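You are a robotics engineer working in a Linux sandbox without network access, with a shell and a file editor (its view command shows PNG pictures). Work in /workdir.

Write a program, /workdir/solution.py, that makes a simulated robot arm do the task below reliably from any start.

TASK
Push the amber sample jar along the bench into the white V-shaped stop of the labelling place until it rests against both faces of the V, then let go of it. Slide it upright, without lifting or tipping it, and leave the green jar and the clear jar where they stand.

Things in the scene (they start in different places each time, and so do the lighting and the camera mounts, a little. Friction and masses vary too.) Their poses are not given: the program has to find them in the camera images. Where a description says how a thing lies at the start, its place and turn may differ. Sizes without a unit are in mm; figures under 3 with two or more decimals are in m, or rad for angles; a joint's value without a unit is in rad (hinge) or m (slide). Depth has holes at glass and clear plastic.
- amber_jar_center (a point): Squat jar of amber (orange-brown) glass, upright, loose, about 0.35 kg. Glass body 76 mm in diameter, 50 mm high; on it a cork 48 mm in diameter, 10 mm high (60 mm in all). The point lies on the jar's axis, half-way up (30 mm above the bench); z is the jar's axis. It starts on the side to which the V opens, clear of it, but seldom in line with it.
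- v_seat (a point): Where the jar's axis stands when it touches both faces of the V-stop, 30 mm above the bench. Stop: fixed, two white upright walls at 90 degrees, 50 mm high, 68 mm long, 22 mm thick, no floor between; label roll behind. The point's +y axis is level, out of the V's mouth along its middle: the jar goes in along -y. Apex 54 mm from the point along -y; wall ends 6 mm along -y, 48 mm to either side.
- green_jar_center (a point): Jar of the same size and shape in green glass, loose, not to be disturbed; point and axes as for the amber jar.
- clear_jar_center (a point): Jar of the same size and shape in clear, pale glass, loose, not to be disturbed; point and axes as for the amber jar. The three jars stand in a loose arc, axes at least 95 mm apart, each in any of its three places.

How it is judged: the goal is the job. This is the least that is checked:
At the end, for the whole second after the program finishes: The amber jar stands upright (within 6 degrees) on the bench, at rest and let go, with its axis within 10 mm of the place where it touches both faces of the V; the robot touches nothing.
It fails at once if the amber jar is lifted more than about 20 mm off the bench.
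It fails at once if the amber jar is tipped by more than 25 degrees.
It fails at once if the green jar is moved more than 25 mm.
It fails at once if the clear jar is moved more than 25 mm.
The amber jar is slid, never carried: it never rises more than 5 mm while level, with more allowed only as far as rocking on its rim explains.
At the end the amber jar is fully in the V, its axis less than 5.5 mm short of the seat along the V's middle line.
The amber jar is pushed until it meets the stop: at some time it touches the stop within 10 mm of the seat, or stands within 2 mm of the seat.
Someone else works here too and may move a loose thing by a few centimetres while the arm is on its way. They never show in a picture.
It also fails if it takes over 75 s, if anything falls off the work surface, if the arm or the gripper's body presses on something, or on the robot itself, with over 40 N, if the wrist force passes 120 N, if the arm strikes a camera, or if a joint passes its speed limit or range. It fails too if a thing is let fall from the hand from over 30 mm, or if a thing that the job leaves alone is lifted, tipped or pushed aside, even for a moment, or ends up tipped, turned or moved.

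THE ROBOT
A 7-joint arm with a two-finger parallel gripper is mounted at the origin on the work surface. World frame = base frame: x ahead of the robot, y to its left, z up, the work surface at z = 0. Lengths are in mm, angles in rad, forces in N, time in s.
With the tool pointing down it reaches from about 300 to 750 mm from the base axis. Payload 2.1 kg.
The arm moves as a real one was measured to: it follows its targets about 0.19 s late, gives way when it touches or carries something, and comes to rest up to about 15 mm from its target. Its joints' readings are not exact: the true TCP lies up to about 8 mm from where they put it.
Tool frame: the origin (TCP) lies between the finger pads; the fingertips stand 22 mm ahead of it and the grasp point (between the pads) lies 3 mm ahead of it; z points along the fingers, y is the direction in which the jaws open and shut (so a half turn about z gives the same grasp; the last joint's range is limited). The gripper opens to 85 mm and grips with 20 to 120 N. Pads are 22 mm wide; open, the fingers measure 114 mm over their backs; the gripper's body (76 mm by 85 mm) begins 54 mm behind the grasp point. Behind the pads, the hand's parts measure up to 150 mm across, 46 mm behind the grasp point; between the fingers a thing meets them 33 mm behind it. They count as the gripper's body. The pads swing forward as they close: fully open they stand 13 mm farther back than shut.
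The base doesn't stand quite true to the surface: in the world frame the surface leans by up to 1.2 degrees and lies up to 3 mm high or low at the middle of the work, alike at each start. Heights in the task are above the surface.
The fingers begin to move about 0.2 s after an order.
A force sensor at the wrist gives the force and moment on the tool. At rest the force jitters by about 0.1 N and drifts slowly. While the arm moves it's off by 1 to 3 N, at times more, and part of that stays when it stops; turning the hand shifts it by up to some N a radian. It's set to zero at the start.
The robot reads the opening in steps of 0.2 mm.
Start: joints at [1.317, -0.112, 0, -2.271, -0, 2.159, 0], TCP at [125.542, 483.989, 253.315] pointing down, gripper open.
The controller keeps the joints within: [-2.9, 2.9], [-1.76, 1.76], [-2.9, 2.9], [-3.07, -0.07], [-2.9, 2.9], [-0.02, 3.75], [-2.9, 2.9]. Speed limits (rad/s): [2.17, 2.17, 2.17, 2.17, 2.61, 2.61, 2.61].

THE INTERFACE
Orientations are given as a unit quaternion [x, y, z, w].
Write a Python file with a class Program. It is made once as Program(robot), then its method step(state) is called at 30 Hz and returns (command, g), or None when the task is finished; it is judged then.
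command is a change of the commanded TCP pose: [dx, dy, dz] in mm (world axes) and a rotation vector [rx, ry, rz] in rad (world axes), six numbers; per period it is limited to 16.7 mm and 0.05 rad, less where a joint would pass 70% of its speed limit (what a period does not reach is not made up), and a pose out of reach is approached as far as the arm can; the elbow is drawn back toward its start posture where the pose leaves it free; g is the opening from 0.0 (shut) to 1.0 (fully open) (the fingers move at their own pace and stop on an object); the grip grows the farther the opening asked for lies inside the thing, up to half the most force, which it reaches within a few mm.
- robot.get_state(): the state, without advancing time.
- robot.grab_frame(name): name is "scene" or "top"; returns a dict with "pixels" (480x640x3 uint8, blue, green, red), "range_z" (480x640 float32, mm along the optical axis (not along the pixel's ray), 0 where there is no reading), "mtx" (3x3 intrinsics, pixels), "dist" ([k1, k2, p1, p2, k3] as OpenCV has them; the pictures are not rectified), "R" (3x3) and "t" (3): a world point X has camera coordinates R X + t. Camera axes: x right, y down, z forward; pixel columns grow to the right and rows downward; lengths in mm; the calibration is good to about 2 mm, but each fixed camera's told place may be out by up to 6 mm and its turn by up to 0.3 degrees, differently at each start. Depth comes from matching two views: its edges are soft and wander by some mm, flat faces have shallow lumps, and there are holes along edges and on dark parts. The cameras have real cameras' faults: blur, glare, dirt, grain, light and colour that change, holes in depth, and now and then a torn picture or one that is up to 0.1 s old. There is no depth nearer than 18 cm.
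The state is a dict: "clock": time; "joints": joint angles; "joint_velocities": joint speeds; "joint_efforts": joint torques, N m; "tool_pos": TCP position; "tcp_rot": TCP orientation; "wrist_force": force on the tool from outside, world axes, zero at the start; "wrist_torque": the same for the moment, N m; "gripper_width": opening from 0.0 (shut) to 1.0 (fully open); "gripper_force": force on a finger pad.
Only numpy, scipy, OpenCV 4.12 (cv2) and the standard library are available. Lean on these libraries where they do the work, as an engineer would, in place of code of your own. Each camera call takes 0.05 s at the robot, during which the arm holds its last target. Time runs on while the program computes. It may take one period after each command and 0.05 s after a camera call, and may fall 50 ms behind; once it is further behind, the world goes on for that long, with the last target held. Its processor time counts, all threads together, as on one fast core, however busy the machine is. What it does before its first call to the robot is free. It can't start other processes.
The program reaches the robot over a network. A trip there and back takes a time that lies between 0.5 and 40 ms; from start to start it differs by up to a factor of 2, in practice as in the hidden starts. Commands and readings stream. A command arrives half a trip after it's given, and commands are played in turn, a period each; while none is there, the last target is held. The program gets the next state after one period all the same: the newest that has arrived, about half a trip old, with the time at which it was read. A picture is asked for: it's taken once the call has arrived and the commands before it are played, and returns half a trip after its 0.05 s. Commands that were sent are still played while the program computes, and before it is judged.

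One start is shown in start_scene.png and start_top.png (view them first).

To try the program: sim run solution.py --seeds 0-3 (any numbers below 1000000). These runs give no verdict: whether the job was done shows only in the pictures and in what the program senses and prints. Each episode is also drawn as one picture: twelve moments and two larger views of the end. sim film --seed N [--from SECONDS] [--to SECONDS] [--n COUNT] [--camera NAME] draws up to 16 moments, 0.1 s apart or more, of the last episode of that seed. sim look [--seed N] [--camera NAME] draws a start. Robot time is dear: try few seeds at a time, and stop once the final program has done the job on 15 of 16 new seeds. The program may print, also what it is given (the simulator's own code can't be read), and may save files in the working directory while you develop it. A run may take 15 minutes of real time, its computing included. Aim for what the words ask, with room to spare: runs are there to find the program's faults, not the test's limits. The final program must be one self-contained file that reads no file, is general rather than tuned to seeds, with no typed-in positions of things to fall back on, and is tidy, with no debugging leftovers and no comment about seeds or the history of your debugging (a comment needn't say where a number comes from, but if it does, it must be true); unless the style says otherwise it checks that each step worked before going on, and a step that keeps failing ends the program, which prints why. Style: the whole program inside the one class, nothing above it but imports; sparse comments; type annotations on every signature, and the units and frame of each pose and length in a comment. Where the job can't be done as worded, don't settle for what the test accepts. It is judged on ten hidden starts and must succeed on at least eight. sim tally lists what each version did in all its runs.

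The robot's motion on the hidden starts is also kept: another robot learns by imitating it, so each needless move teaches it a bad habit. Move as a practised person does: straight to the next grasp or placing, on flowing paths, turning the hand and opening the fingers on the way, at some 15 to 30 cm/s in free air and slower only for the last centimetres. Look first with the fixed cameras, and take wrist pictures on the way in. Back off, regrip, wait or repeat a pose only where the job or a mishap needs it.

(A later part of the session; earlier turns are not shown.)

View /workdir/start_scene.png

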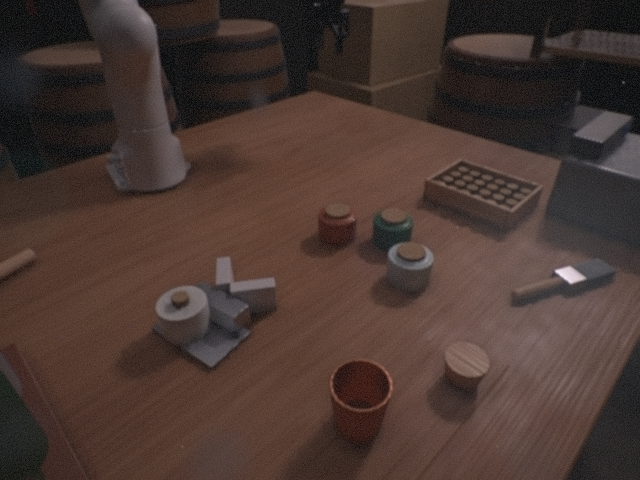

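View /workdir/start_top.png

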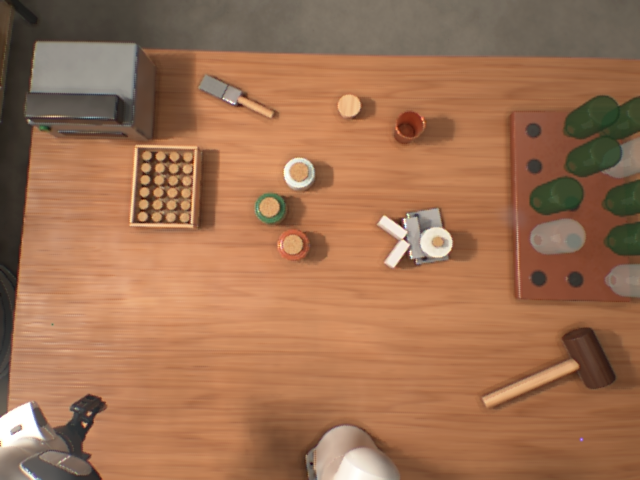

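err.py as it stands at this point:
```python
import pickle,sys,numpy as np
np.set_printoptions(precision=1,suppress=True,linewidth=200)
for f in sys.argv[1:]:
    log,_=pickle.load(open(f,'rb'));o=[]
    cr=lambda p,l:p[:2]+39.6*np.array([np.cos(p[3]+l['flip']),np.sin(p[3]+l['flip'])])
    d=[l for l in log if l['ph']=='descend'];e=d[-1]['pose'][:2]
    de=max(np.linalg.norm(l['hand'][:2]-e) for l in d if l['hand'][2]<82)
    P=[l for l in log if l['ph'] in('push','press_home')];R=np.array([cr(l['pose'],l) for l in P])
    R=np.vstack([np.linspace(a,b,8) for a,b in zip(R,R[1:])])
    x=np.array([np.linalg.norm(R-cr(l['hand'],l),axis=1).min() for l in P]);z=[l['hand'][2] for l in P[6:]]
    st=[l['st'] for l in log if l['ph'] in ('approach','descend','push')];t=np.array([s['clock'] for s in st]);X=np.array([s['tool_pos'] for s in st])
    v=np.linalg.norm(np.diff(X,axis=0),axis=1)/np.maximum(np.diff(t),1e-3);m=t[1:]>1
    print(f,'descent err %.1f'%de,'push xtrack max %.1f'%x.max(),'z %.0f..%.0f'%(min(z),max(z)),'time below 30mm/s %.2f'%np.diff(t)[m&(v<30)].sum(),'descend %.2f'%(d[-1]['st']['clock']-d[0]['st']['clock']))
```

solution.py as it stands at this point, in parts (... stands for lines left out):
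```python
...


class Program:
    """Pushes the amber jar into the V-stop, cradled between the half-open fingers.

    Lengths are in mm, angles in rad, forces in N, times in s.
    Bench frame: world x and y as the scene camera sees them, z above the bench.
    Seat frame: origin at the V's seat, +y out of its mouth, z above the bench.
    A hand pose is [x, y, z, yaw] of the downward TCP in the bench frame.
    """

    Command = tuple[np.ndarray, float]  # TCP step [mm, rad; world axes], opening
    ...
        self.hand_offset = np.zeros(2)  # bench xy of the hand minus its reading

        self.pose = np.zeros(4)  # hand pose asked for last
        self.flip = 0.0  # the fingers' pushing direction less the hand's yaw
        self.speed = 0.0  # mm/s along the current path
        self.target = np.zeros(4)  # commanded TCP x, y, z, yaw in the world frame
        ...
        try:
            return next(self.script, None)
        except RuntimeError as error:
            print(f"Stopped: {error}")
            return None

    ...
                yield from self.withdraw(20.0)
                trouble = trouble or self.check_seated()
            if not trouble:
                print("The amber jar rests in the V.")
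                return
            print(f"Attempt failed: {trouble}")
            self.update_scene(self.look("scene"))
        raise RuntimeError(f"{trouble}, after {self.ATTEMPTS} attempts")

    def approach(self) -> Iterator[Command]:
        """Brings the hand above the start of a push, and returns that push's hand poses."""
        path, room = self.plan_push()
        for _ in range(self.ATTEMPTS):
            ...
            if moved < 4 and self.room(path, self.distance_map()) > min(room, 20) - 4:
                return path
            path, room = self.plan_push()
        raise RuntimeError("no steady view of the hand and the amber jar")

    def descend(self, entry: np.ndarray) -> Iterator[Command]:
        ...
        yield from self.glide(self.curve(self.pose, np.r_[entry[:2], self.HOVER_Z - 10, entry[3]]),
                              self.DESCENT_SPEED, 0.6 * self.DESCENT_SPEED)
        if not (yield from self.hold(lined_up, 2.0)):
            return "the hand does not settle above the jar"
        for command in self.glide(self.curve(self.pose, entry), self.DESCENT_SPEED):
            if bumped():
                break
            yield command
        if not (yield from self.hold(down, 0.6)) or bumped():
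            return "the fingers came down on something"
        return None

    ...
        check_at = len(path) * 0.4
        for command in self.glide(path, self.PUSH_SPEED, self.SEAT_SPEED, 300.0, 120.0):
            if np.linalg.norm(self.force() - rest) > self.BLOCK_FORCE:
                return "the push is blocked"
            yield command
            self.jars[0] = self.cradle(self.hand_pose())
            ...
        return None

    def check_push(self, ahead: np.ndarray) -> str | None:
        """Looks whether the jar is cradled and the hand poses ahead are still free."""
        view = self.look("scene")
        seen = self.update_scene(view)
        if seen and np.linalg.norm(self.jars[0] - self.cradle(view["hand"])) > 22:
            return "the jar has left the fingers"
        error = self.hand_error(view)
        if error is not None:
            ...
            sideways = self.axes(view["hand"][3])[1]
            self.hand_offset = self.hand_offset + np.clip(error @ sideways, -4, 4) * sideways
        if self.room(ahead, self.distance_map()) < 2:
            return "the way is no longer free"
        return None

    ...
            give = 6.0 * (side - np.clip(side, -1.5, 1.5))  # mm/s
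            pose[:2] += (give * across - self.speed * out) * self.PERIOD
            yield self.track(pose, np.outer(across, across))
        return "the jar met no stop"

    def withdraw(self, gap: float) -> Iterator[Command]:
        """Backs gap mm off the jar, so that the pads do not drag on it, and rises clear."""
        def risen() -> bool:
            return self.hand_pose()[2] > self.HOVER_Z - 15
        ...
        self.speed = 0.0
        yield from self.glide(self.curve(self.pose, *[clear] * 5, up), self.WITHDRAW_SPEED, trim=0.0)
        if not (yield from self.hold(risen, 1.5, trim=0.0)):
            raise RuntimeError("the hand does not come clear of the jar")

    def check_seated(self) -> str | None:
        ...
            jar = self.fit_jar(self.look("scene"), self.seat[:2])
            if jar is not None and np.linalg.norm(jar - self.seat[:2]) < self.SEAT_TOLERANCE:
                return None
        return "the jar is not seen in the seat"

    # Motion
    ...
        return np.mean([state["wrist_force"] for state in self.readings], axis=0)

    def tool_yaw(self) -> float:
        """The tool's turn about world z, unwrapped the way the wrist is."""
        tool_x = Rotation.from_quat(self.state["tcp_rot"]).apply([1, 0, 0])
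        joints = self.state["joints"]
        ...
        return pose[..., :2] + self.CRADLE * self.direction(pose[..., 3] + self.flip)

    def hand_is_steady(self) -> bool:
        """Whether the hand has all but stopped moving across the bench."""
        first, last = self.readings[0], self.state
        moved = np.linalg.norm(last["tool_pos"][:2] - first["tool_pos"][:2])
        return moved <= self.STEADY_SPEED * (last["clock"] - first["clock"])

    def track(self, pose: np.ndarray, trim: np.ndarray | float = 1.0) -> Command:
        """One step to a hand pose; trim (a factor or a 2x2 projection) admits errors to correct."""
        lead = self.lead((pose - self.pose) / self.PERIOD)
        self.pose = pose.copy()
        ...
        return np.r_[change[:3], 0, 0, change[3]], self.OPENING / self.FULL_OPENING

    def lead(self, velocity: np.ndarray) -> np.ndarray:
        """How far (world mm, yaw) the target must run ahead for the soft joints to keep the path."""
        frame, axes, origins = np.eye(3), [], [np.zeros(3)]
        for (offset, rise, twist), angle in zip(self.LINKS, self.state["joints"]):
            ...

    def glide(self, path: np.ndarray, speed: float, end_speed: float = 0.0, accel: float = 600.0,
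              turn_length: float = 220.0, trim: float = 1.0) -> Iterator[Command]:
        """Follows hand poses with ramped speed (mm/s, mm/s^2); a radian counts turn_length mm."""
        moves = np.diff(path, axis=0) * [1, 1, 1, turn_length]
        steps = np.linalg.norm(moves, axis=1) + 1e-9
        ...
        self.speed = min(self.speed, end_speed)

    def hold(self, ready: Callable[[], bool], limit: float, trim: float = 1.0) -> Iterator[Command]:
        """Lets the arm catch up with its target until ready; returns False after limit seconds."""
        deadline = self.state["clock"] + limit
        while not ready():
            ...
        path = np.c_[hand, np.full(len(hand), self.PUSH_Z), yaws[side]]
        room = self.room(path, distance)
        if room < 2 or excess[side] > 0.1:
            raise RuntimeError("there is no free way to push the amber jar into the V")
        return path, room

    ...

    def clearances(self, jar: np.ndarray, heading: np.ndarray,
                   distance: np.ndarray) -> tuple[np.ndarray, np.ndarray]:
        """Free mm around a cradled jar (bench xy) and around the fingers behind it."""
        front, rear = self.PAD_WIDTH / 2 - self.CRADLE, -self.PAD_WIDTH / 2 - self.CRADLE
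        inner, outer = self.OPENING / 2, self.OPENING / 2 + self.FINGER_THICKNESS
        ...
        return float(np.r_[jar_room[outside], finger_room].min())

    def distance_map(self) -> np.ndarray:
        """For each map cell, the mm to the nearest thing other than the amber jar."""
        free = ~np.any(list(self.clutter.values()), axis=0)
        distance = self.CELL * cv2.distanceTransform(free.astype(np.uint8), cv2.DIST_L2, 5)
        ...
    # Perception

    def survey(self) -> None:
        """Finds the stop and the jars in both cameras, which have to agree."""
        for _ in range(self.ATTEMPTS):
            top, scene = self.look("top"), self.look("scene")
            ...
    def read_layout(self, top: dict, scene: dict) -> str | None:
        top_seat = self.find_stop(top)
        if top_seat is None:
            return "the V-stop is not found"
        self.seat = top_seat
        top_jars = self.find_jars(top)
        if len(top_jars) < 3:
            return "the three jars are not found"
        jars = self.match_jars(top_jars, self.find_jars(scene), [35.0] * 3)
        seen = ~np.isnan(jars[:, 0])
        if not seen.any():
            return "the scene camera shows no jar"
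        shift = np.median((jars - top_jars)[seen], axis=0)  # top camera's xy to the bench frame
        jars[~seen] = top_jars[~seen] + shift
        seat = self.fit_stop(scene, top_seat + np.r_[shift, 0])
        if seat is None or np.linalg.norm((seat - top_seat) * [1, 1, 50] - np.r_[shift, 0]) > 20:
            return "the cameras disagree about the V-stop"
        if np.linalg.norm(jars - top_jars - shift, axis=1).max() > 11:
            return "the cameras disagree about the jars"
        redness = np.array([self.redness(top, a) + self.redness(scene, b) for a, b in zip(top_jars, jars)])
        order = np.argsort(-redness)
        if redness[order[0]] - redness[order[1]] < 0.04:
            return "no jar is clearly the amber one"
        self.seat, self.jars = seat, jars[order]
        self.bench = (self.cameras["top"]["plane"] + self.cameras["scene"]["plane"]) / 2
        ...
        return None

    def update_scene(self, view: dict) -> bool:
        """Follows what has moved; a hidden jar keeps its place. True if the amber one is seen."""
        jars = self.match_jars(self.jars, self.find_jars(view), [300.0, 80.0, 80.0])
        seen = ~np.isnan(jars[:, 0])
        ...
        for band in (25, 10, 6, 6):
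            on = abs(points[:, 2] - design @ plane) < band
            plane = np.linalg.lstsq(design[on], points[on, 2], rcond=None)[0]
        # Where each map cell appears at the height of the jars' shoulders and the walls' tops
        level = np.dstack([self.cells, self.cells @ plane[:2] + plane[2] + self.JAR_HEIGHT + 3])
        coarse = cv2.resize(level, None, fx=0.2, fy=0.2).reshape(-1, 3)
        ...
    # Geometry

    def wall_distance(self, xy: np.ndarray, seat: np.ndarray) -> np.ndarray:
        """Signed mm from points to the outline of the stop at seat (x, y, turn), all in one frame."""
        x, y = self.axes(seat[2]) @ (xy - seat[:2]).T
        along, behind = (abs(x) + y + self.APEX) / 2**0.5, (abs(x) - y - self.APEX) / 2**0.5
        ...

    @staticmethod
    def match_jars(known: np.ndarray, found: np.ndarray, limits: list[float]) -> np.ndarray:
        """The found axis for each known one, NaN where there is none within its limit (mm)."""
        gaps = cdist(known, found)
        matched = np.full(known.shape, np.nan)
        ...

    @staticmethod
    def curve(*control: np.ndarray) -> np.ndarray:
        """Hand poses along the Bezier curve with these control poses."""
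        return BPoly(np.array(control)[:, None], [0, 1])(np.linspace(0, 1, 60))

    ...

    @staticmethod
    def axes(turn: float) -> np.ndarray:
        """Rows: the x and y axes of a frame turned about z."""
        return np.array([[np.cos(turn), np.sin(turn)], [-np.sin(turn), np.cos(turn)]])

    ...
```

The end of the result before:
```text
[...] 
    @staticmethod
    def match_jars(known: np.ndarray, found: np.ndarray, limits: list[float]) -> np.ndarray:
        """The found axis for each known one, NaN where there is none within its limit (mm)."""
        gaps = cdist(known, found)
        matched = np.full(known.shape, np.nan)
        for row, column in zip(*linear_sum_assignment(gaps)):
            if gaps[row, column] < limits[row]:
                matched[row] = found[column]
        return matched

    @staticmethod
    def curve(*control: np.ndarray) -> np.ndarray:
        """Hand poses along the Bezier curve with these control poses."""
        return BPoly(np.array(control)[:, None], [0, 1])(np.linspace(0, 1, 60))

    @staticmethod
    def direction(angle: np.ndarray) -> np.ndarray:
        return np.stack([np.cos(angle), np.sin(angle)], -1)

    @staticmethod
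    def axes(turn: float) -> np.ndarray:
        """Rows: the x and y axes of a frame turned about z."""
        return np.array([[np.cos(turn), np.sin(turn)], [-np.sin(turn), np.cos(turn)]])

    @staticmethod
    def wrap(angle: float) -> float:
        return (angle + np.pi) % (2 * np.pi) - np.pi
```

```bash
cd /workdir; cat > solution.py <<'E'
from collections import deque
from collections.abc import Callable, Generator
from typing import Any

import cv2
import numpy as np
from scipy.interpolate import BPoly
from scipy.ndimage import map_coordinates
from scipy.optimize import differential_evolution, least_squares, linear_sum_assignment
from scipy.spatial.distance import cdist
from scipy.spatial.transform import Rotation


class Program:
    """Pushes the amber jar into the V-stop, cradled between the half-open fingers.

    Unless marked otherwise, all lengths are in mm, angles in rad, forces in N and times in s.
    Bench frame: world x and y as the scene camera sees them, z above the bench.
    Seat frame: origin at the V's seat, +y out of its mouth, z above the bench.
    A hand pose is [x, y, z, yaw] of the downward TCP in the bench frame.
    """

    Command = tuple[np.ndarray, float]  # TCP step (mm and rad, world axes), opening
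    Motion = Generator[Command, None, None]
    Stage = Generator[Command, None, str | None]  # returns what went wrong, if anything

    PERIOD = 1 / 30  # s
    PICTURE_AGE = 0.05  # s, when a camera call returns
    ATTEMPTS = 4

    # Things
    JAR_RADIUS, JAR_HEIGHT = 38.0, 50.0  # mm
    CORK_RADIUS, CORK_TOP = 24.0, 60.0  # mm
    WALL_LENGTH, WALL_THICKNESS, WALL_HEIGHT = 68.0, 22.0, 50.0  # mm
    APEX = 54.0  # mm along the seat frame's -y

    # Hand
    OPENING, FULL_OPENING = 50.0, 85.0  # mm between the pads
    PAD_WIDTH, FINGER_THICKNESS = 22.0, 14.5  # mm
    CRADLE = PAD_WIDTH / 2 + (JAR_RADIUS**2 - OPENING**2 / 4) ** 0.5  # mm, TCP to a pushed jar's axis
    HAND_CYLINDERS = ((-152.0, -120.0, 38.5), (-225.0, -203.0, 45.5))  # z, z, radius: mm, tool frame

    # Arm; the links are modified Denavit-Hartenberg a (mm), d (mm), alpha (quarter turns)
    LINKS = ((0, 333, 0), (0, 0, -1), (0, 316, 1), (82.5, 0, 1), (-82.5, 384, -1), (0, 0, 1), (88, 0, 1))
    JOINT_STIFFNESS = (40.0, 30.0, 50.0, 25.0, 35.0, 25.0, 10.0)  # N m/rad
    JOINT_DAMPING = (6.3, 4.4, 5.9, 5.3, 4.2, 3.4, 1.0)  # N m s/rad
    JOINT_FRICTION = (0.15, 0.5, 0.27, 0.45, 0.15, 0.25, 0.1)  # N m
    TOOL_STIFFNESS = 110.0  # N/m
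    ARM_LAG = 0.25  # s, from a target to its reading
    SMOOTHING = 0.1  # s, the part of the joints' own lag that is kept
    REACH = (310.0, 745.0)  # mm from the base axis
    WRIST_RANGE = 2.7  # rad, to either side

    # Push
    PUSH_Z, HOVER_Z = 46.0, 110.0  # mm, TCP above the bench
    TURN_RADIUS = 55.0  # mm; in a much tighter bend the jar rolls out of the fingers
    RUN_IN = 30.0  # mm, straight stretch before the seat
    LEAST_ROOM = 2.0  # mm to other things
    SEAT_TOLERANCE = 3.5  # mm
    FREE_SPEED, DESCENT_SPEED, WITHDRAW_SPEED = 290.0, 160.0, 220.0  # mm/s
    PUSH_SPEED, SEAT_SPEED, STEADY_SPEED = 130.0, 55.0, 25.0  # mm/s
    BUMP_FORCE, SEAT_FORCE, BLOCK_FORCE = 7.0, 8.0, 15.0  # N
    SHAPE_BOUNDS = (
        (-2.0, 2.0), (-0.8, 0.8),  # rad from the V's middle line, on leaving and on arriving
        (0.08, 0.7), (0.08, 0.7),  # lengths of the Bezier curve's end handles, as shares of its span
        (-0.4, 0.4), (-1.0, 1.0),  # its middle control point along and across the V, likewise
        (-0.4, 0.4),  # rad the fingers are skewed to the motion at first
        (8.0, 17.0),  # mm the fingers come down short of the jar
        (15.0, RUN_IN))  # mm the curve ends short of the seat

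    # Map of the bench within reach
    CELL = 3.0  # mm
    MAP_ORIGIN = np.array([180.0, -450.0])  # mm, bench frame
    MAP_SHAPE = (220, 290)

    def __init__(self, robot: Any) -> None:
        self.robot = robot
        self.cells = self.MAP_ORIGIN + self.CELL * np.moveaxis(np.indices(self.MAP_SHAPE), 0, -1)
        self.cameras: dict[str, dict] = {}
        self.state: dict = {}
        self.readings: deque = deque(maxlen=3)  # the latest states

        self.seat = np.zeros(3)  # x, y (mm), turn of the seat frame in the bench frame
        self.jars = np.zeros((3, 2))  # axes (mm, bench frame), the amber jar first
        self.clutter: dict[str, np.ndarray] = {}  # occupied map cells, by camera
        self.bench = np.zeros(3)  # world z of the bench = bench @ [x, y, 1], mm
        self.hand_offset = np.zeros(2)  # mm, the hand's bench xy minus its reading

        self.pose = np.zeros(4)  # hand pose asked for last
        self.flip = 0.0  # rad, the fingers' pushing direction less the hand's yaw
        self.speed = 0.0  # mm/s along the current path
        self.target = np.zeros(4)  # commanded TCP x, y, z (mm), yaw in the world frame
        self.trim = np.zeros(2)  # world xy (mm) added to the target against standing error
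        self.sliding = np.zeros(7)  # share of each joint's friction that is taken up
        self.history: deque = deque(maxlen=30)  # time, world xy (mm) wanted then
        self.script = self.run()

    def step(self, state: dict) -> Command | None:
        self.state = state
        self.readings.append(state)
        try:
            return next(self.script, None)
        except RuntimeError as error:
            print(f"Stopped: {error}")
            return None

    # The job

    def run(self) -> Motion:
        self.survey()
        self.target = np.r_[self.state["tool_pos"], self.tool_yaw()]
        self.pose = self.hand_pose()
        for _ in range(self.ATTEMPTS):
            path = yield from self.approach()
            if trouble := (yield from self.descend(path[0])):
                yield from self.withdraw(0.0)
            elif trouble := (yield from self.push(path)):
                yield from self.withdraw(10.0)
            else:
                trouble = yield from self.press_home()
                yield from self.withdraw(20.0)
                trouble = trouble or self.check_seated()
            if not trouble:
                print("The amber jar rests in the V.")
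                return
            print(f"Attempt failed: {trouble}")
            self.update_scene(self.look("scene"))
        raise RuntimeError(f"{trouble}, after {self.ATTEMPTS} attempts")

    def approach(self) -> Generator[Command, None, np.ndarray]:
        """Brings the hand above the start of a push, and returns that push's hand poses."""
        path, room = self.plan_push()
        for _ in range(self.ATTEMPTS):
            hover = np.r_[path[0, :2], self.HOVER_Z, path[0, 3]]
            above = hover + np.outer([0.85, 0.6, 0.3], [0, 0, self.pose[2] - hover[2], 0])
            yield from self.glide(self.curve(self.pose, *above, hover), self.FREE_SPEED)
            yield from self.hold(self.hand_is_steady, 0.6)
            planned_for = self.jars[0].copy()
            view = self.look("scene")
            error = self.hand_error(view)
            if error is None or not self.update_scene(view):
                continue
            self.hand_offset += error
            self.pose[:2] += error
            moved = np.linalg.norm(self.jars[0] - planned_for)  # mm
            if moved > 4 or self.room(path, self.distance_map()) < min(room, 20) - 4:
                path, room = self.plan_push()
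            elif np.linalg.norm(error) < 15:
                return path
        raise RuntimeError("no steady view of the hand and the amber jar")

    def descend(self, entry: np.ndarray) -> Stage:
        """Lowers the fingers behind the jar, to the hand pose entry."""
        def lined_up() -> bool:
            return np.linalg.norm(self.hand_pose()[:2] - self.pose[:2]) < 8  # mm

        def bumped() -> bool:
            return self.force()[2] - rest[2] > self.BUMP_FORCE

        def down() -> bool:
            return bumped() or self.hand_pose()[2] < self.PUSH_Z + 14  # mm

        rest, planned_for = self.force(), self.jars[0].copy()
        if not (yield from self.hold(lined_up, 2.0)):
            return "the hand does not settle above the jar"
        over = np.r_[entry[:2], self.HOVER_Z - 10, entry[3]]
        for command in self.glide(self.curve(self.pose, over, over, entry), self.DESCENT_SPEED):
            yield command
            if bumped():
                return "the fingers came down on something"
        self.update_scene(self.look("scene"))
        if np.linalg.norm(self.jars[0] - planned_for) > 10:  # mm
            return "the jar has moved"
        if not (yield from self.hold(down, 0.6)) or bumped():
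            return "the fingers came down on something"
        return None

    def push(self, path: np.ndarray) -> Stage:
        """Pushes the jar along the hand poses of path, to the V's mouth."""
        rest, checked = self.force(), False
        for command in self.glide(path, self.PUSH_SPEED, self.SEAT_SPEED, accel=300.0, turn_length=120.0):
            yield command
            if np.linalg.norm(self.force() - rest) > self.BLOCK_FORCE:
                return "the push is blocked"
            hand = self.hand_pose()
            self.jars[0] = self.cradle(hand)
            gaps = np.linalg.norm(path[:, :2] - hand[:2], axis=1)  # mm
            if not checked and gaps[0] > max(45, 0.5 * gaps[-1]):
                checked = True
                if trouble := self.check_push(path[gaps.argmin():]):
                    return trouble
        return None

    def check_push(self, ahead: np.ndarray) -> str | None:
        """Looks whether the jar is cradled and the hand poses ahead are still free."""
        view = self.look("scene")
        seen = self.update_scene(view)
        if seen and np.linalg.norm(self.jars[0] - self.cradle(view["hand"])) > 22:  # mm
            return "the jar has left the fingers"
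        error = self.hand_error(view)
        if error is not None:
            # Along the motion a late picture would mislead, so only the sideways part is used.
            dx, dy = self.state["tool_pos"][:2] - self.readings[0]["tool_pos"][:2]
            sideways = self.axes(np.arctan2(dy, dx))[1]
            self.hand_offset += np.clip(error @ sideways, -4, 4) * sideways
        if self.room(ahead, self.distance_map()) < self.LEAST_ROOM:
            return "the way is no longer free"
        return None

    def press_home(self) -> Stage:
        """Advances along the V's middle line, yielding sideways, until the V holds the jar."""
        across, out = self.axes(self.seat[2])
        rest, pose = self.force()[:2], self.pose.copy()
        while (self.cradle(pose) - self.seat[:2]) @ out > -60:  # mm
            self.jars[0] = self.cradle(self.hand_pose())
            side, resistance = (self.force()[:2] - rest) @ np.c_[across, out]
            if resistance > (self.SEAT_FORCE if self.hand_is_steady() else self.BLOCK_FORCE):
                return None
            # The jar arrives gently; from then on the target only loads the arm's spring.
            speed = self.SEAT_SPEED * (1.6 if resistance > self.SEAT_FORCE / 2 else 1.0)
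            give = 6.0 * (side - np.clip(side, -1.5, 1.5))  # mm/s
            pose[:2] += (give * across - speed * out) * self.PERIOD
            yield self.track(pose, np.outer(across, across))
        return "the jar met no stop"

    def withdraw(self, gap: float) -> Motion:
        """Backs gap mm off the jar, so that the pads do not drag on it, and rises clear."""
        def risen() -> bool:
            return self.hand_pose()[2] > self.HOVER_Z - 15  # mm

        hand = self.hand_pose()
        back = hand[:2] - gap * self.direction(hand[3] + self.flip)
        clear = np.r_[back, max(hand[2], self.PUSH_Z), self.pose[3]]
        up = np.r_[back, self.HOVER_Z, self.pose[3]]
        self.speed = 0.0
        yield from self.glide(self.curve(self.pose, *[clear] * 5, up), self.WITHDRAW_SPEED, trim=0.0)
        if not (yield from self.hold(risen, 1.5, trim=0.0)):
            raise RuntimeError("the hand does not come clear of the jar")

    def check_seated(self) -> str | None:
        for _ in range(3):
            jar = self.fit_jar(self.look("scene"), self.seat[:2])
            if jar is not None and np.linalg.norm(jar - self.seat[:2]) < self.SEAT_TOLERANCE:
                return None
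        return "the jar is not seen in the seat"

    # Motion

    def force(self) -> np.ndarray:
        """Smoothed force on the tool, world axes."""
        return np.mean([state["wrist_force"] for state in self.readings], axis=0)

    def tool_yaw(self) -> float:
        """The tool's turn about world z, unwrapped the way the wrist is."""
        tool_x = Rotation.from_quat(self.state["tcp_rot"]).apply([1, 0, 0])
        joints = self.state["joints"]
        rough = joints[0] + joints[2] - joints[6]
        return rough + (np.arctan2(tool_x[1], tool_x[0]) - rough + np.pi) % (2 * np.pi) - np.pi

    def hand_pose(self) -> np.ndarray:
        x, y, z = self.state["tool_pos"]  # mm, world frame
        return np.r_[self.hand_offset + [x, y], z - self.bench @ [x, y, 1], self.tool_yaw()]

    def cradle(self, pose: np.ndarray) -> np.ndarray:
        """Bench xy (mm) of a jar pushed at the hand pose (or poses)."""
        return pose[..., :2] + self.CRADLE * self.direction(pose[..., 3] + self.flip)

    def hand_is_steady(self) -> bool:
        """Whether the hand has all but stopped moving across the bench."""
        first, last = self.readings[0], self.state
        moved = np.linalg.norm(last["tool_pos"][:2] - first["tool_pos"][:2])  # mm
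        return moved <= self.STEADY_SPEED * (last["clock"] - first["clock"])

    def glide(self, path: np.ndarray, speed: float, end_speed: float = 0.0, accel: float = 600.0,
              turn_length: float = 220.0, trim: float = 1.0) -> Motion:
        """Follows hand poses with ramped speed (mm/s, mm/s^2); a radian counts turn_length mm."""
        moves = np.diff(path, axis=0) * [1, 1, 1, turn_length]
        steps = np.linalg.norm(moves, axis=1) + 1e-9
        along = np.r_[0, np.cumsum(steps)]
        bends = np.linalg.norm(np.diff(moves / steps[:, None], axis=0), axis=1)
        radii = (steps[1:] + steps[:-1]) / 2 / (bends + 1e-9)
        limits = np.r_[np.maximum(1.3 * accel * radii, 60.0**2), end_speed**2]  # squared speeds
        done = 0.0
        while done < along[-1]:
            left = along[1:] - done
            braking = np.sqrt((limits + 2 * accel * left)[left > 0].min())
            self.speed = min(self.speed + accel * self.PERIOD, speed, braking)
            done += self.speed * self.PERIOD
            yield self.track(np.array([np.interp(done, along, axis) for axis in path.T]), trim)
        self.speed = min(self.speed, end_speed)

    def hold(self, ready: Callable[[], bool], limit: float,
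             trim: float = 1.0) -> Generator[Command, None, bool]:
        """Lets the arm catch up with its target until ready; returns False after limit seconds."""
        deadline = self.state["clock"] + limit
        while not ready():
            if self.state["clock"] > deadline:
                return False
            yield self.track(self.pose, trim)
        return True

    def track(self, pose: np.ndarray, trim: np.ndarray | float) -> Command:
        """One step to a hand pose; trim (a factor or a 2x2 projection) admits errors to correct."""
        lead = self.lead((pose - self.pose) / self.PERIOD)
        self.pose = pose.copy()
        xy = pose[:2] - self.hand_offset  # mm, world frame
        self.history.append(np.r_[self.state["clock"], xy])
        times, *wanted = np.array(self.history).T
        then = self.state["clock"] - self.ARM_LAG + np.array([-0.1, 0.0, 0.1])
        before, due, after = np.array([np.interp(then, times, axis) for axis in wanted]).T
        error = (before + due + after) / 3 - self.state["tool_pos"][:2]
        # In fast motion, above all along it, the error is mostly lag, which is left alone.
        velocity = (after - before) / 0.2
        error -= velocity * (error @ velocity) / (velocity @ velocity + 30.0**2)
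        gain = 2.0 / (1 + (np.linalg.norm(velocity) / 160) ** 4)  # 1/s
        self.trim = np.clip(self.trim + gain * self.PERIOD * np.dot(trim, error), -15, 15)
        change = np.r_[xy + self.trim, pose[2] + self.bench @ np.r_[xy, 1], pose[3]] + lead - self.target
        change /= max(1.0, np.linalg.norm(change[:3]) / 15, abs(change[3]) / 0.048)
        self.target += change
        return np.r_[change[:3], 0, 0, change[3]], self.OPENING / self.FULL_OPENING

    def lead(self, velocity: np.ndarray) -> np.ndarray:
        """How far (world mm, yaw) the target must run ahead for the soft joints to keep the path."""
        frame, axes, origins = np.eye(3), [], [np.zeros(3)]  # joints in the world frame, mm
        for (offset, rise, twist), angle in zip(self.LINKS, self.state["joints"]):
            origin = origins[-1] + offset * frame[:, 0]
            frame = frame @ Rotation.from_euler("XZ", [twist * np.pi / 2, angle]).as_matrix()
            axes.append(frame[:, 2])
            origins.append(origin + rise * frame[:, 2])
        linear = np.cross(axes, self.state["tool_pos"] - origins[1:]).T  # mm/rad
        jacobian = np.vstack([linear / 1000, np.transpose(axes)])  # m/rad, rad/rad
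        rates = np.linalg.pinv(jacobian) @ np.r_[velocity[:3] / 1000, 0, 0, velocity[3]]
        self.sliding = np.clip(self.sliding + rates * self.PERIOD / 0.003, -1, 1)
        stiffness = np.diag(self.JOINT_STIFFNESS) + self.TOOL_STIFFNESS * jacobian[:3].T @ jacobian[:3]
        give = np.linalg.solve(stiffness, self.sliding * self.JOINT_FRICTION + rates * self.JOINT_DAMPING)
        return np.r_[linear @ give, jacobian[5] @ give] - self.SMOOTHING * velocity

    # Planning

    def plan_push(self) -> tuple[np.ndarray, float]:
        """Hand poses of the best push from the jar to the V's mouth, and the room (mm) it leaves."""
        def cost(shapes: np.ndarray) -> np.ndarray:
            return self.push_cost(shapes, distance)

        distance = self.distance_map()
        x, y = self.axes(self.seat[2]) @ (self.jars[0] - self.seat[:2])  # mm, seat frame
        if np.hypot(x, y) < self.RUN_IN + 10:
            # Already in the mouth: come down behind the jar and make for the middle line.
            jar = self.seat[:2] + [[x, y + 15], [0, y + 14 - abs(x)]] @ self.axes(self.seat[2])
            heading = np.full(2, self.seat[2] - np.pi / 2)
        else:
            best = differential_evolution(
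                cost, self.SHAPE_BOUNDS, popsize=11, maxiter=60, mutation=(0.4, 0.9), recombination=0.9,
                tol=0.002, polish=False, vectorized=True, updating="deferred", rng=0)
            (jar,), (heading,) = self.push_curves(best.x[:, None], 80)
        hand = jar - self.CRADLE * self.direction(heading)
        # Either side of the fingers can push: take the one that turns the hand least.
        yaws = np.array([heading, heading + np.pi])
        excess = self.wrist_excess(hand, yaws)
        side = np.argmin(100 * excess + abs(yaws[:, 0] - self.pose[3]))
        self.flip = -np.pi * side
        path = np.c_[hand, np.full(len(hand), self.PUSH_Z), yaws[side]]
        room = self.room(path, distance)
        if room < self.LEAST_ROOM or excess[side] > 0.1:
            raise RuntimeError("there is no free way to push the amber jar into the V")
        return path, room

    def push_curves(self, shapes: np.ndarray, count: int) -> tuple[np.ndarray, np.ndarray]:
        """The cradle's bench xy (mm) and heading along pushes, one per column of shapes."""
        leave, arrive, head, tail, forward, aside, skew, gap, run_in = shapes[..., None]
        across, out = self.axes(self.seat[2])
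        inward = self.seat[2] - np.pi / 2
        start, end = self.jars[0], self.seat[:2] + run_in * out
        span = np.linalg.norm(start - self.seat[:2] - self.RUN_IN / 2 * out)
        control = np.broadcast_arrays(
            start, start + span * head * self.direction(inward + leave[:, 0]),
            (start + end) / 2 + span * (forward * out + aside * across),
            end - span * tail * self.direction(inward + arrive[:, 0]), end)
        bezier = BPoly(np.array(control)[:, None], [0, 1])
        share = np.linspace(0, 1, count)
        jar, tangent = bezier(share).swapaxes(0, 1), bezier(share, 1).swapaxes(0, 1)
        turn = np.unwrap(np.arctan2(tangent @ across, -tangent @ out)[:, ::-1])[:, ::-1]
        heading = inward + turn + skew * (1 - share) ** 2 - 0.45 * arrive * share**2
        entry = start - gap * self.direction(heading[:, 0])
        return np.concatenate([entry[:, None], jar], 1), np.hstack([heading[:, :1], heading])

    def push_cost(self, shapes: np.ndarray, distance: np.ndarray) -> np.ndarray:
        """What each push costs, counted in mm of extra way."""
        jar, heading = self.push_curves(shapes, 28)
        arrive, (skew, gap, run_in) = shapes[1], shapes[6:]
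        steps = np.linalg.norm(np.diff(jar, axis=1), axis=2) + 0.1
        turns = np.diff(heading, axis=1)
        jar_room, finger_room = self.clearances(jar, heading, distance)
        tight = np.maximum(28 - jar_room[:, 1:], 0) ** 3 + np.maximum(24 - finger_room[:, 1:], 0) ** 3
        hand = jar - self.CRADLE * self.direction(heading)
        radius = np.linalg.norm(hand, axis=2)
        wrist = np.minimum(self.wrist_excess(hand, heading), self.wrist_excess(hand, heading + np.pi))

        travel = steps.sum(1) + run_in + 20 * abs(turns).sum(1) + 1200 * (turns**2 / steps).sum(1)
        slipping = (400 * np.maximum(abs(turns) - steps / self.TURN_RADIUS, 0).sum(1)
                    + 200 * skew**2 + 400 * arrive**2 + 0.3 * (self.RUN_IN - run_in) ** 2)
        grazing = (0.001 * (tight * steps).sum(1) + 0.05 * tight.max(1) + 0.2 * (17 - gap) ** 3
                   + 0.08 * np.maximum(22 - finger_room[:, 0], 0) ** 3)
        straining = 10 * abs(radius - np.clip(radius, *self.REACH)).max(1) + 5000 * wrist
        return travel + slipping + grazing + straining

    def wrist_excess(self, hand: np.ndarray, yaw: np.ndarray) -> np.ndarray:
        """How far (rad) the last joint passes its range along TCP paths (bench xy) at these yaws."""
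        wrist = np.arctan2(hand[..., 1], hand[..., 0]) - yaw
        return np.maximum(abs(wrist).max(-1) - self.WRIST_RANGE, 0)

    def clearances(self, jar: np.ndarray, heading: np.ndarray,
                   distance: np.ndarray) -> tuple[np.ndarray, np.ndarray]:
        """Free mm around a cradled jar (bench xy) and around the fingers behind it."""
        front, rear = self.PAD_WIDTH / 2 - self.CRADLE, -self.PAD_WIDTH / 2 - self.CRADLE
        inner, outer = self.OPENING / 2, self.OPENING / 2 + self.FINGER_THICKNESS
        corners = np.array([front + 1j * outer, rear + 1j * outer, rear + 1j * inner])
        outline = np.r_[0, corners, corners.conj()]  # mm from the jar's axis: ahead + 1j * left
        points = ((jar - self.MAP_ORIGIN) @ [1, 1j])[..., None] + np.exp(1j * heading)[..., None] * outline
        free = map_coordinates(distance, np.array([points.real, points.imag]) / self.CELL, order=1)
        return free[..., 0] - self.JAR_RADIUS, free[..., 1:].min(-1)

    def room(self, path: np.ndarray, distance: np.ndarray) -> float:
        """The least clearance (mm) along a push's hand poses, the jar's in the V's mouth apart."""
        jar = self.cradle(path)
        jar_room, finger_room = self.clearances(jar, path[:, 3] + self.flip, distance)
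        outside = np.linalg.norm(jar - self.seat[:2], axis=1) > self.RUN_IN + 25
        outside[0] = False
        return float(np.r_[jar_room[outside], finger_room].min())

    def distance_map(self) -> np.ndarray:
        """For each map cell, the mm to the nearest thing other than the amber jar."""
        free = ~np.any(list(self.clutter.values()), axis=0)
        distance = self.CELL * cv2.distanceTransform(free.astype(np.uint8), cv2.DIST_L2, 5)
        others = cdist(self.cells.reshape(-1, 2), self.jars[1:]).min(1) - self.JAR_RADIUS
        return np.minimum(distance, others.reshape(self.MAP_SHAPE))

    # Perception; positions are in the frame of the view at hand, as look gives it

    def survey(self) -> None:
        """Finds the stop and the jars in both cameras, which have to agree."""
        for _ in range(self.ATTEMPTS):
            trouble = self.read_layout(self.look("top"), self.look("scene"))
            if not trouble:
                return
        raise RuntimeError(trouble)

    def read_layout(self, top: dict, scene: dict) -> str | None:
        top_seat = self.find_stop(top)
        if top_seat is None:
            return "the V-stop is not found"
        self.seat = top_seat
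        top_jars = self.find_jars(top)
        if len(top_jars) < 3:
            return "the three jars are not found"
        jars = self.match_jars(top_jars, self.find_jars(scene), [35.0] * 3)
        seen = ~np.isnan(jars[:, 0])
        if not seen.any():
            return "the scene camera shows no jar"
        shift = np.median((jars - top_jars)[seen], axis=0)  # mm, top camera's xy to the bench frame
        jars[~seen] = top_jars[~seen] + shift
        if np.linalg.norm(jars - top_jars - shift, axis=1).max() > 11:
            return "the cameras disagree about the jars"
        guess = top_seat + np.r_[shift, 0]
        seat = self.fit_stop(scene, guess)
        if seat is None or np.linalg.norm((seat - guess) * [1, 1, self.APEX]) > 20:
            return "the cameras disagree about the V-stop"
        redness = np.array([self.redness(top, a) + self.redness(scene, b) for a, b in zip(top_jars, jars)])
        order = np.argsort(-redness)
        if redness[order[0]] - redness[order[1]] < 0.025:
            return "no jar is clearly the amber one"
        self.seat, self.jars = seat, jars[order]
        self.bench = (self.cameras["top"]["plane"] + self.cameras["scene"]["plane"]) / 2
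        self.hand_offset = shift / 2
        self.clutter = {"top": self.find_clutter(top["points"] + np.r_[shift, 0]),
                        "scene": self.find_clutter(scene["points"])}
        return None

    def update_scene(self, view: dict) -> bool:
        """Follows what has moved; a hidden jar keeps its place. True if the amber one is seen."""
        jars = self.match_jars(self.jars, self.find_jars(view), [300.0, 80.0, 80.0])
        seen = ~np.isnan(jars[:, 0])
        self.jars[seen] = jars[seen]
        self.clutter["scene"] = self.find_clutter(view["points"])
        return bool(seen[0])

    def look(self, name: str) -> dict:
        """Takes a picture: points (mm, world xy as that camera sees it, z above the bench), their
        colours, the hand pose at that moment, and the height seen through each map cell."""
        then, before = self.state["clock"], self.hand_pose()
        frame = self.robot.grab_frame(name)
        self.state = self.robot.get_state()
        share = self.PICTURE_AGE / max(self.state["clock"] - then, self.PICTURE_AGE)
        if name not in self.cameras:
            self.cameras[name] = self.calibrate(frame)
        camera, depth = self.cameras[name], frame["range_z"]
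        cloud = camera["origin"] + camera["rays"] * depth[..., None]
        height = np.where(depth > 0, cloud[..., 2], np.float32(np.nan))
        # Points on a jump in depth float between the two surfaces.
        jump = cv2.dilate(depth, None) - cv2.erode(np.where(depth > 0, depth, np.float32(1e4)), None)
        solid = (height > 12) & (height < 360) & (jump < 22)
        level = cv2.remap(height, camera["cell_pixels"], None, cv2.INTER_NEAREST, borderValue=np.nan)
        return {"points": cloud[solid], "colours": frame["pixels"][solid], "level": level,
                "hand": share * before + (1 - share) * self.hand_pose()}

    def calibrate(self, frame: dict) -> dict:
        """A camera's origin (mm) and rays in the world, sheared so that z is above the bench it sees."""
        mtx, dist, turn, depth = frame["mtx"], frame["dist"], frame["R"], frame["range_z"]
        # The lens model is smooth: it is worked out on coarse grids and interpolated.
        pixels = np.moveaxis(np.indices(depth.shape)[::-1], 0, -1).astype(np.float32)
        pixels = cv2.resize(pixels, None, fx=0.25, fy=0.25)
        flat = cv2.undistortPoints(pixels.reshape(-1, 1, 2), mtx, dist).reshape(pixels.shape)
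        rays = cv2.resize(np.insert(flat, 2, 1, axis=2) @ turn, depth.shape[::-1])
        origin = -turn.T @ frame["t"]

        points = (origin + rays[::4, ::4] * depth[::4, ::4, None]).reshape(-1, 3)
        points = points[((points[:, :2] > self.cells[0, 0]) & (points[:, :2] < self.cells[-1, -1])).all(1)]
        design, plane = np.c_[points[:, :2], np.ones(len(points))], np.zeros(3)
        for band in (25, 10, 6, 6):  # mm
            on = abs(points[:, 2] - design @ plane) < band
            plane = np.linalg.lstsq(design[on], points[on, 2], rcond=None)[0]
        rays[..., 2] -= rays[..., :2] @ plane[:2]
        origin[2] -= origin[:2] @ plane[:2] + plane[2]

        # Where each map cell appears at the height of the jars' shoulders and the walls' tops
        cells = cv2.resize(self.cells, None, fx=0.2, fy=0.2)
        raised = np.dstack([cells, cells @ plane[:2] + plane[2] + self.JAR_HEIGHT + 3]).reshape(-1, 3)
        pixels = cv2.projectPoints(raised, cv2.Rodrigues(turn)[0], frame["t"], mtx, dist)[0]
        pixels = cv2.resize(pixels.reshape(cells.shape).astype(np.float32), self.MAP_SHAPE[::-1])
        return {"origin": origin.astype(np.float32), "rays": rays.astype(np.float32), "plane": plane,
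                "cell_pixels": pixels}

    def find_stop(self, view: dict) -> np.ndarray | None:
        """The seat frame (x, y in mm, turn) roughly, by matching the V's outline at every turn."""
        level = view["level"]
        votes = (abs(level - self.WALL_HEIGHT) < 14).astype(np.float32) - (level < 20)
        votes, cells = (cv2.resize(image, None, fx=0.5, fy=0.5) for image in (votes, self.cells))
        patch = 2 * self.CELL * (np.moveaxis(np.indices((29, 29)), 0, -1).reshape(-1, 2) - 14)
        best, seat = 0.0, None
        for turn in np.arange(-np.pi, np.pi, np.pi / 18):
            gap = self.wall_distance(patch, np.array([0, 0, turn]))
            wall = gap < -2
            bare = (gap > 6) & (gap < 30) & (patch @ self.axes(turn)[1] > 10 - self.APEX)
            score = cv2.filter2D(votes, -1, (wall / wall.sum() - bare / bare.sum()).reshape(29, 29))
            if score.max() > best:
                best, seat = score.max(), np.r_[cells.reshape(-1, 2)[score.argmax()], turn]
        return seat if best > 1.1 else None

    def fit_stop(self, view: dict, guess: np.ndarray) -> np.ndarray | None:
        """The seat frame (x, y in mm, turn) near guess, fitted to the points on the walls."""
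        def misfit(seat: np.ndarray, points: np.ndarray) -> np.ndarray:
            return self.prism(self.wall_distance(points[:, :2], seat), points[:, 2] - self.WALL_HEIGHT)

        points = self.around(view["points"], guess[:2], 110.0)
        ahead = (points[:, :2] - guess[:2]) @ self.axes(guess[2])[1] > -self.APEX - 4
        points = points[ahead & (points[:, 2] < self.WALL_HEIGHT + 8)]
        rough = self.fit(misfit, guess, points[misfit(guess, points) < 14])
        return None if rough is None else self.fit(misfit, rough, points[misfit(rough, points) < 6])

    def find_jars(self, view: dict) -> np.ndarray:
        """Axes (xy, mm) of up to three jars; the jar-like label roll behind the V is passed over."""
        level = view["level"]
        votes = (abs(level - 55) < 10).astype(np.float32) - (level < 30)
        disc = cv2.getStructuringElement(cv2.MORPH_ELLIPSE, (21, 21)).astype(np.float32)
        score = cv2.filter2D(votes, -1, disc / disc.sum())
        cells, score = self.cells[score > 0.35], score[score > 0.35]
        behind = self.seat[:2] - 130 * self.axes(self.seat[2])[1]
        left, jars = np.linalg.norm(cells - behind, axis=1) > 105, []
        while len(jars) < 3 and left.any():
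            guess = cells[np.argmax(score * left)]
            jar = self.fit_jar(view, guess)
            if jar is not None:
                jars.append(jar)
            left &= np.linalg.norm(cells - guess, axis=1) > 60
        return np.reshape(jars, (-1, 2))

    def fit_jar(self, view: dict, guess: np.ndarray) -> np.ndarray | None:
        """The axis (xy, mm) of an upright jar near guess."""
        def misfit(axis: np.ndarray, points: np.ndarray) -> np.ndarray:
            radius, z = np.linalg.norm(points[:, :2] - axis, axis=1), points[:, 2]
            return np.minimum(self.prism(radius - self.JAR_RADIUS, z - self.JAR_HEIGHT),
                              self.prism(radius - self.CORK_RADIUS, z - self.CORK_TOP))

        points = self.around(view["points"], guess, self.JAR_RADIUS + 14)
        points = points[(points[:, 2] < self.CORK_TOP + 8) & (self.wall_distance(points[:, :2], self.seat) > 3)]
        if np.sum(points[:, 2] > self.CORK_TOP - 5) < 40:
            return None
        return self.fit(misfit, guess, points)

    def hand_error(self, view: dict) -> np.ndarray | None:
        """Bench xy (mm) from where the hand is thought to be to where the scene camera sees it."""
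        def misfit(offset: np.ndarray, rings: np.ndarray) -> np.ndarray:
            return np.linalg.norm(rings[:, :2] - offset, axis=1) - rings[:, 2]

        tool_z = Rotation.from_quat(self.state["tcp_rot"]).apply([0, 0, 1])
        points = self.around(view["points"], view["hand"][:2], 70.0) - view["hand"][:3]
        along = points @ tool_z
        radial = (points - np.outer(along, tool_z))[:, :2]
        rings = [np.insert(radial[(along > z0) & (along < z1)], 2, radius, axis=1)
                 for z0, z1, radius in self.HAND_CYLINDERS]
        error = self.fit(misfit, np.zeros(2), np.vstack(rings))
        return error if error is not None and np.linalg.norm(error) < 25 else None

    def find_clutter(self, points: np.ndarray) -> np.ndarray:
        """Map cells holding points (mm, bench frame) of anything but the jars and the robot."""
        points = points[(points[:, 2] > 14) & (points[:, 2] < 110)]
        hand = self.hand_pose()
        robot = (np.linalg.norm(points[:, :2] - hand[:2], axis=1) < 100) & (points[:, 2] > hand[2] - 55)
        points = points[~robot & (cdist(points[:, :2], self.jars).min(1) > self.JAR_RADIUS + 18)]
        index = np.round((points[:, :2] - self.MAP_ORIGIN) / self.CELL).astype(int)
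        index = index[((index >= 0) & (index < self.MAP_SHAPE)).all(1)]
        counts = np.zeros(self.MAP_SHAPE, np.float32)
        np.add.at(counts, tuple(index.T), 1)
        return (counts > 0) & (cv2.boxFilter(counts, -1, (3, 3), normalize=False) >= 5)

    def redness(self, view: dict, axis: np.ndarray) -> float:
        """Red less green of the glass around a jar's axis (xy, mm), as a share of its brightness."""
        radius = np.linalg.norm(view["points"][:, :2] - axis, axis=1)
        glass = view["colours"][(radius > self.CORK_RADIUS + 4) & (radius < self.JAR_RADIUS + 2)]
        blue, green, red = glass.sum(0, dtype=float)
        return (red - green) / (blue + green + red + 1)

    # Geometry

    def wall_distance(self, xy: np.ndarray, seat: np.ndarray) -> np.ndarray:
        """Signed mm from points to the outline of the stop at seat (x, y, turn), all in one frame."""
        x, y = self.axes(seat[2]) @ (xy - seat[:2]).T  # mm, seat frame
        along, behind = (abs(x) + y + self.APEX) / 2**0.5, (abs(x) - y - self.APEX) / 2**0.5
        return self.prism(abs(along - self.WALL_LENGTH / 2) - self.WALL_LENGTH / 2,
                          abs(behind - self.WALL_THICKNESS / 2) - self.WALL_THICKNESS / 2)

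    @staticmethod
    def prism(a: np.ndarray, b: np.ndarray) -> np.ndarray:
        """Signed mm to a solid, from those to two of its bounds at right angles."""
        return np.hypot(np.maximum(a, 0), np.maximum(b, 0)) + np.minimum(np.maximum(a, b), 0)

    @staticmethod
    def fit(misfit: Callable, guess: np.ndarray, points: np.ndarray) -> np.ndarray | None:
        """Robust fit of a shape's pose to points (mm); None unless they are many and most lie on it."""
        if len(points) < 100:
            return None
        points = points[:: 1 + len(points) // 900].astype(float)
        result = least_squares(misfit, guess, args=(points,), loss="cauchy", f_scale=2.0,
                               x_scale=[1, 1, 0.02][: len(guess)], ftol=1e-4, max_nfev=25)
        return result.x if np.mean(abs(result.fun) < 4) > 0.5 else None

    @staticmethod
    def around(points: np.ndarray, centre: np.ndarray, radius: float) -> np.ndarray:
        """The points within radius mm of the upright line through centre."""
        return points[np.hypot(points[:, 0] - centre[0], points[:, 1] - centre[1]) < radius]

    @staticmethod
    def match_jars(known: np.ndarray, found: np.ndarray, limits: list[float]) -> np.ndarray:
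        """The found axis for each known one, NaN where there is none within its limit (mm)."""
        gaps = cdist(known, found)
        matched = np.full(known.shape, np.nan)
        for row, column in zip(*linear_sum_assignment(gaps)):
            if gaps[row, column] < limits[row]:
                matched[row] = found[column]
        return matched

    @staticmethod
    def curve(*control: np.ndarray) -> np.ndarray:
        """Hand poses along the Bezier curve with these control poses."""
        return BPoly(np.array(control)[:, None], [0, 1])(np.linspace(0, 1, 60))

    @staticmethod
    def direction(angle: np.ndarray | float) -> np.ndarray:
        return np.stack([np.cos(angle), np.sin(angle)], -1)

    @staticmethod
    def axes(turn: float) -> np.ndarray:
        """Rows: the x and y axes of a frame turned about z."""
        return np.array([[np.cos(turn), np.sin(turn)], [-np.sin(turn), np.cos(turn)]])
E
export OMP_NUM_THREADS=1 OPENBLAS_NUM_THREADS=1; python3 off.py | cut -c1-150 | head -4
cat > fault.py <<'E'
Dev=Program
class Program(Dev):
    n=0;k=0
    def descend(s,e):
        s.n+=1
        if s.n==1:   # come down on the jar
            e=e.copy(); e[:2]+=30*s.direction(e[3]+s.flip)
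        return (yield from super().descend(e))
    def push(s,p):
        if s.n==2:   # lose the jar sideways
            p=p.copy(); p[:,:2]+=np.outer(np.minimum(np.arange(len(p))/6,1)*32,s.axes(p[0,3]+s.flip)[1])
        return (yield from super().push(p))
    def press_home(s):
        s.k+=1
        if s.k==1:   # stop short, off centre
            yield from s.glide(s.curve(s.pose,s.pose+np.r_[np.array([7,-12])@s.axes(s.seat[2]),0,0]),50.)
            for _ in range(10): yield s.track(s.pose,1.)
            return None
        return (yield from super().press_home())
E
mv data/r*.pkl old/; cat solution.py tail.py fault.py > devf.py; sim run devf.py --seeds 21; cat solution.py tail.py > dev.py; sim run dev.py --seeds 1,24;  python3 err.py data/r*.pkl
```

```text
0.45 0.40 0.040 0.076 [ 625.5 -201.3    3.3] [646.   37.2 452.5 154.4 595.3 162.6] shift [-2.4  5.6] Vdiff [ 2.4 -4.4  3.3] room 20.8 red [22.9  2.5 -
0.37 0.31 0.040 0.073 [ 625.6 -201.2    4. ] [646.5  37.4 453.4 155.4 595.3 162.6] shift [-3.3  5.7] Vdiff [ 3.3 -4.4  4. ] room 20.2 red [23.2  2.5 -
0.41 0.36 0.041 0.073 [564.7 -16.1  23.7] [559.8 130.2 530.3 231.6 705.9 145.1] shift [  4.2 -11.4] Vdiff [ 1.  -0.2  3.7] room 17.0 red [22.5  0.1 -8
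0.38 0.40 0.040 0.067 [565.  -15.1  23.4] [559.9 130.2 530.9 231.5 705.6 145.1] shift [  5.  -11.7] Vdiff [0.5 1.  3.4] room 16.4 red [22.4  0.3 -8.2 
seed 21: ran (18.23 s, 0.36 s of it while the program computed)
  peaks (forces smoothed over 0.04 s; joint_speed as a share of its limit): {'wrist_N': 18.98, 'joint_speed': 0.45}
  printed:
    0.11 layout None [ 645.2 -164.9  -26. ] [659.9  49.1 426.1 178.2 584.2 226.6] [-3.1 -3.3]
    0.11 plan room 38.5 [655.9 104.5  46.   94.1] len 208
    3.26 hand [-2.9  4.8] at [-2.8 -5.2 13.  -0. ]
    3.26 update True [-0.   0.4  0.5 -0.3 -0.2 -0.4] in cradle [10.5  3.4]
    3.26 approach done  F [ 0.2 -0.5 -0.4] cradle in seat [-94.1 210.7] z 114.9
    4.08 update True [-0.4 -0.1 -0.2  0.8  0.   0. ] in cradle [-15.4  -0. ]
    4.15 descend done the fingers came down on something F [-2.5 -1.5 10.9] cradle in seat [-71.2 188.7] z 65.5
    4.92 withdraw done  F [0.  0.8 0.7] cradle in seat [-67.9 195. ] z 99.0
    Attempt failed: the fingers came down on something
    4.97 update True [ 4.7  1.5  0.9 -0.4  0.   0. ] in cradle [-11.1  -5. ]
    4.97 plan room 35.4 [664.4 106.3  46.   89.7] len 209
    5.87 hand [0.2 0.4] at [-2.6  3.1 -3.7 -0. ]
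    5.87 update True [ 0.4 -0.2  0.3  0.3 -0.   0.1] in cradle [19.1  3. ]
    5.87 approach done  F [ 0.3  0.6 -0.1] cradle in seat [-88.1 218.4] z 106.3
    6.53 update True [-0.5 -0.2  0.1  0.6  0.   0. ] in cradle [16.1  5. ]
    6.53 descend done  F [-0.2  0.5  0.3] cradle in seat [-89.3 213.8] z 59.9
    7.72 update True [-12.8  -5.7  -0.9  -0.9   0.    0. ] in cradle [  3.9 -12.9]
    7.72 hand [0.7 2.1] at [ 1.1 28.  -1.5 -0. ]
    8.82 push done  F [0.4 0.5 0.2] cradle in seat [27.9 52.9] z 44.4
    10.36 withdraw done  F [0.2 0.2 1.4] cradle in seat [36.5 46.9] z 99.6
    10.42  FINAL jar in seat frame [34.3 29.2]
    10.47  FINAL jar in seat frame [34.8 29.6]
    10.53  FINAL jar in seat frame [34.1 29. ]
    Attempt failed: the jar is not seen in the seat
    10.58 update True [ -3.2 -24.2   0.    0.    0.    0. ] in cradle [17.2 -1.3]
    10.58 plan room 18.2 [ 738.5 -166.7   46.   -14.9] len 80
    12.36 hand [0.1 0.4] at [-0.3 -0.1 -3.1  0. ]
    12.36 update True [-0.   0.   0.   0.   0.2  0.8] in cradle [10. -2.]
    12.36 approach done  F [ 0.1 -0.4  0.1] cradle in seat [46.2 30. ] z 106.8
    13.02 update False [0.  0.  0.  0.  0.4 0.2] in cradle [6.5 1.7]
    13.02 descend done  F [ 0.3 -0.3  0.7] cradle in seat [41.6 32.6] z 59.9
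    14.22 update True [-0.   2.   0.   0.  -0.2 -0.6] in cradle [-1.3 -1.6]
    14.22 hand [0.  0.8] at [11.  -9.2 -5.1 -0.2]
    14.68 push done  F [ 0.4  0.  -0.3] cradle in seat [ 4.1 21.4] z 42.2
    15.65 press_home done  F [ 5.5  7.1 -0.6] cradle in seat [ 1.6 -3.5] z 42.9
    16.82 withdraw done  F [-0.2 -0.3  1.1] cradle in seat [ 2.9 16.2] z 99.9
    16.88  FINAL jar in seat frame [ 0.  -0.5]
    The amber jar rests in the V.
    16.88 end
    /workdir/data/r645_-165.pkl
seed 21 drawn, picture: /workdir/pics/film_25_21.png
1 run
seed 1: ran (9.46 s, 0.14 s of it while the program computed)
  peaks (forces smoothed over 0.04 s; joint_speed as a share of its limit): {'wrist_N': 15.24, 'joint_speed': 0.34}
  printed:
    0.11 layout None [564.9 -15.6  23. ] [560.5 129.9 530.8 231.6 705.  145.4] [ 2.4 -5.7]
    0.11 plan room 17.1 [604.  164.3  46.   38.3] len 150
    3.05 hand [-6.   6.9] at [-0.5 -5.2 15.5 -0. ]
    3.05 update True [-0.4 -0.1 -0.4  0.2  0.3 -0.4] in cradle [12.6 -3.9]
    3.05 approach done  F [-0.8 -0.9 -0.6] cradle in seat [ 63.3 145.2] z 116.7
    3.74 update True [-0.1  0.1  3.7  0.4 -0.1  0.2] in cradle [17.6 -1.4]
    3.74 descend done  F [-0.3 -0.4 -0.3] cradle in seat [ 68.9 138.8] z 58.6
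    4.90 update True [-1.4 -0.4  0.   0.   0.1 -0.3] in cradle [ 0.2 -1.2]
    4.90 hand [0.6 1.5] at [13.4 12.6 -2.7 -0.2]
    5.83 push done  F [-0.1  2.5  0.4] cradle in seat [ 3.2 51.1] z 43.5
    6.97 press_home done  F [-5.1  9.5  3. ] cradle in seat [ 0.6 -2.6] z 43.9
    8.10 withdraw done  F [0.  1.2 0.8] cradle in seat [ 4.2 18.6] z 97.6
    8.16  FINAL jar in seat frame [ 0.1 -0.4]
    The amber jar rests in the V.
    8.16 end
    /workdir/data/r565_-16.pkl
seed 24: ran (9.82 s, 0.24 s of it while the program computed)
  peaks (forces smoothed over 0.04 s; joint_speed as a share of its limit): {'wrist_N': 14.72, 'joint_speed': 0.33}; upsets: ['amber_jar was moved 35 mm at 1.6 s']
  printed:
    0.11 layout None [490.2 -27.4   5.7] [439.2 234.3 654.8  86.9 548.9 172.7] [ 1.2 -2.7]
    0.11 plan room 23.8 [431.9 289.   46.   97.6] len 254
    2.36 hand [-8.9  6.5] at [ 2.  -4.4 15.  -0. ]
    2.36 update True [-31.9 -15.4  -0.2  -0.3  -0.1   0.2] in cradle [ 21.8 -34.7]
    2.36 plan room 34.0 [387.8 271.   46.  110.5] len 248
    3.36 hand [-0.2 -0.6] at [ 0.3  2.1 -1.8 -0. ]
    3.36 update True [-0.6  0.3 -0.2  0.1 -0.1 -0.3] in cradle [17.2 -1. ]
    3.36 approach done  F [-0.3 -0.4  0.2] cradle in seat [-62.5 269.9] z 108.2
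    4.01 update True [ 0.3 -0.5  0.5  0.6 -0.4 -0.4] in cradle [14.6 -1.7]
    4.01 descend done  F [ 0.1 -0.1  0. ] cradle in seat [-61.3 267.2] z 59.7
    5.13 update True [-0.8 -0.8  0.1 -0.6  0.2  0.3] in cradle [-0.5 -1. ]
    5.13 hand [-0.8  2.1] at [-8.8 25.1 -2.5  0. ]
    6.30 push done  F [-0.2  0.2  0.1] cradle in seat [-2.4 46. ] z 44.3
    7.37 press_home done  F [-1.5  9.2  1.3] cradle in seat [ 0.7 -1.3] z 44.2
    8.47 withdraw done  F [-0.2 -0.   0.4] cradle in seat [ 0.5 23.4] z 95.2
    8.52  FINAL jar in seat frame [1. 2.]
    The amber jar rests in the V.
    8.52 end
    /workdir/data/r490_-27.pkl
seed 1 drawn, picture: /workdir/pics/film_27_1.png
seed 24 drawn, picture: /workdir/pics/film_27_24.png
2 run
data/r490_-27.pkl descent err 2.4 push xtrack max 3.4 z 40..44 time below 30mm/s 0.63 descend 0.62
data/r565_-16.pkl descent err 2.5 push xtrack max 2.6 z 38..44 time below 30mm/s 0.20 descend 0.67
data/r645_-165.pkl descent err 284.4 push xtrack max 7.2 z 37..60 time below 30mm/s 1.95 descend 9.73
```

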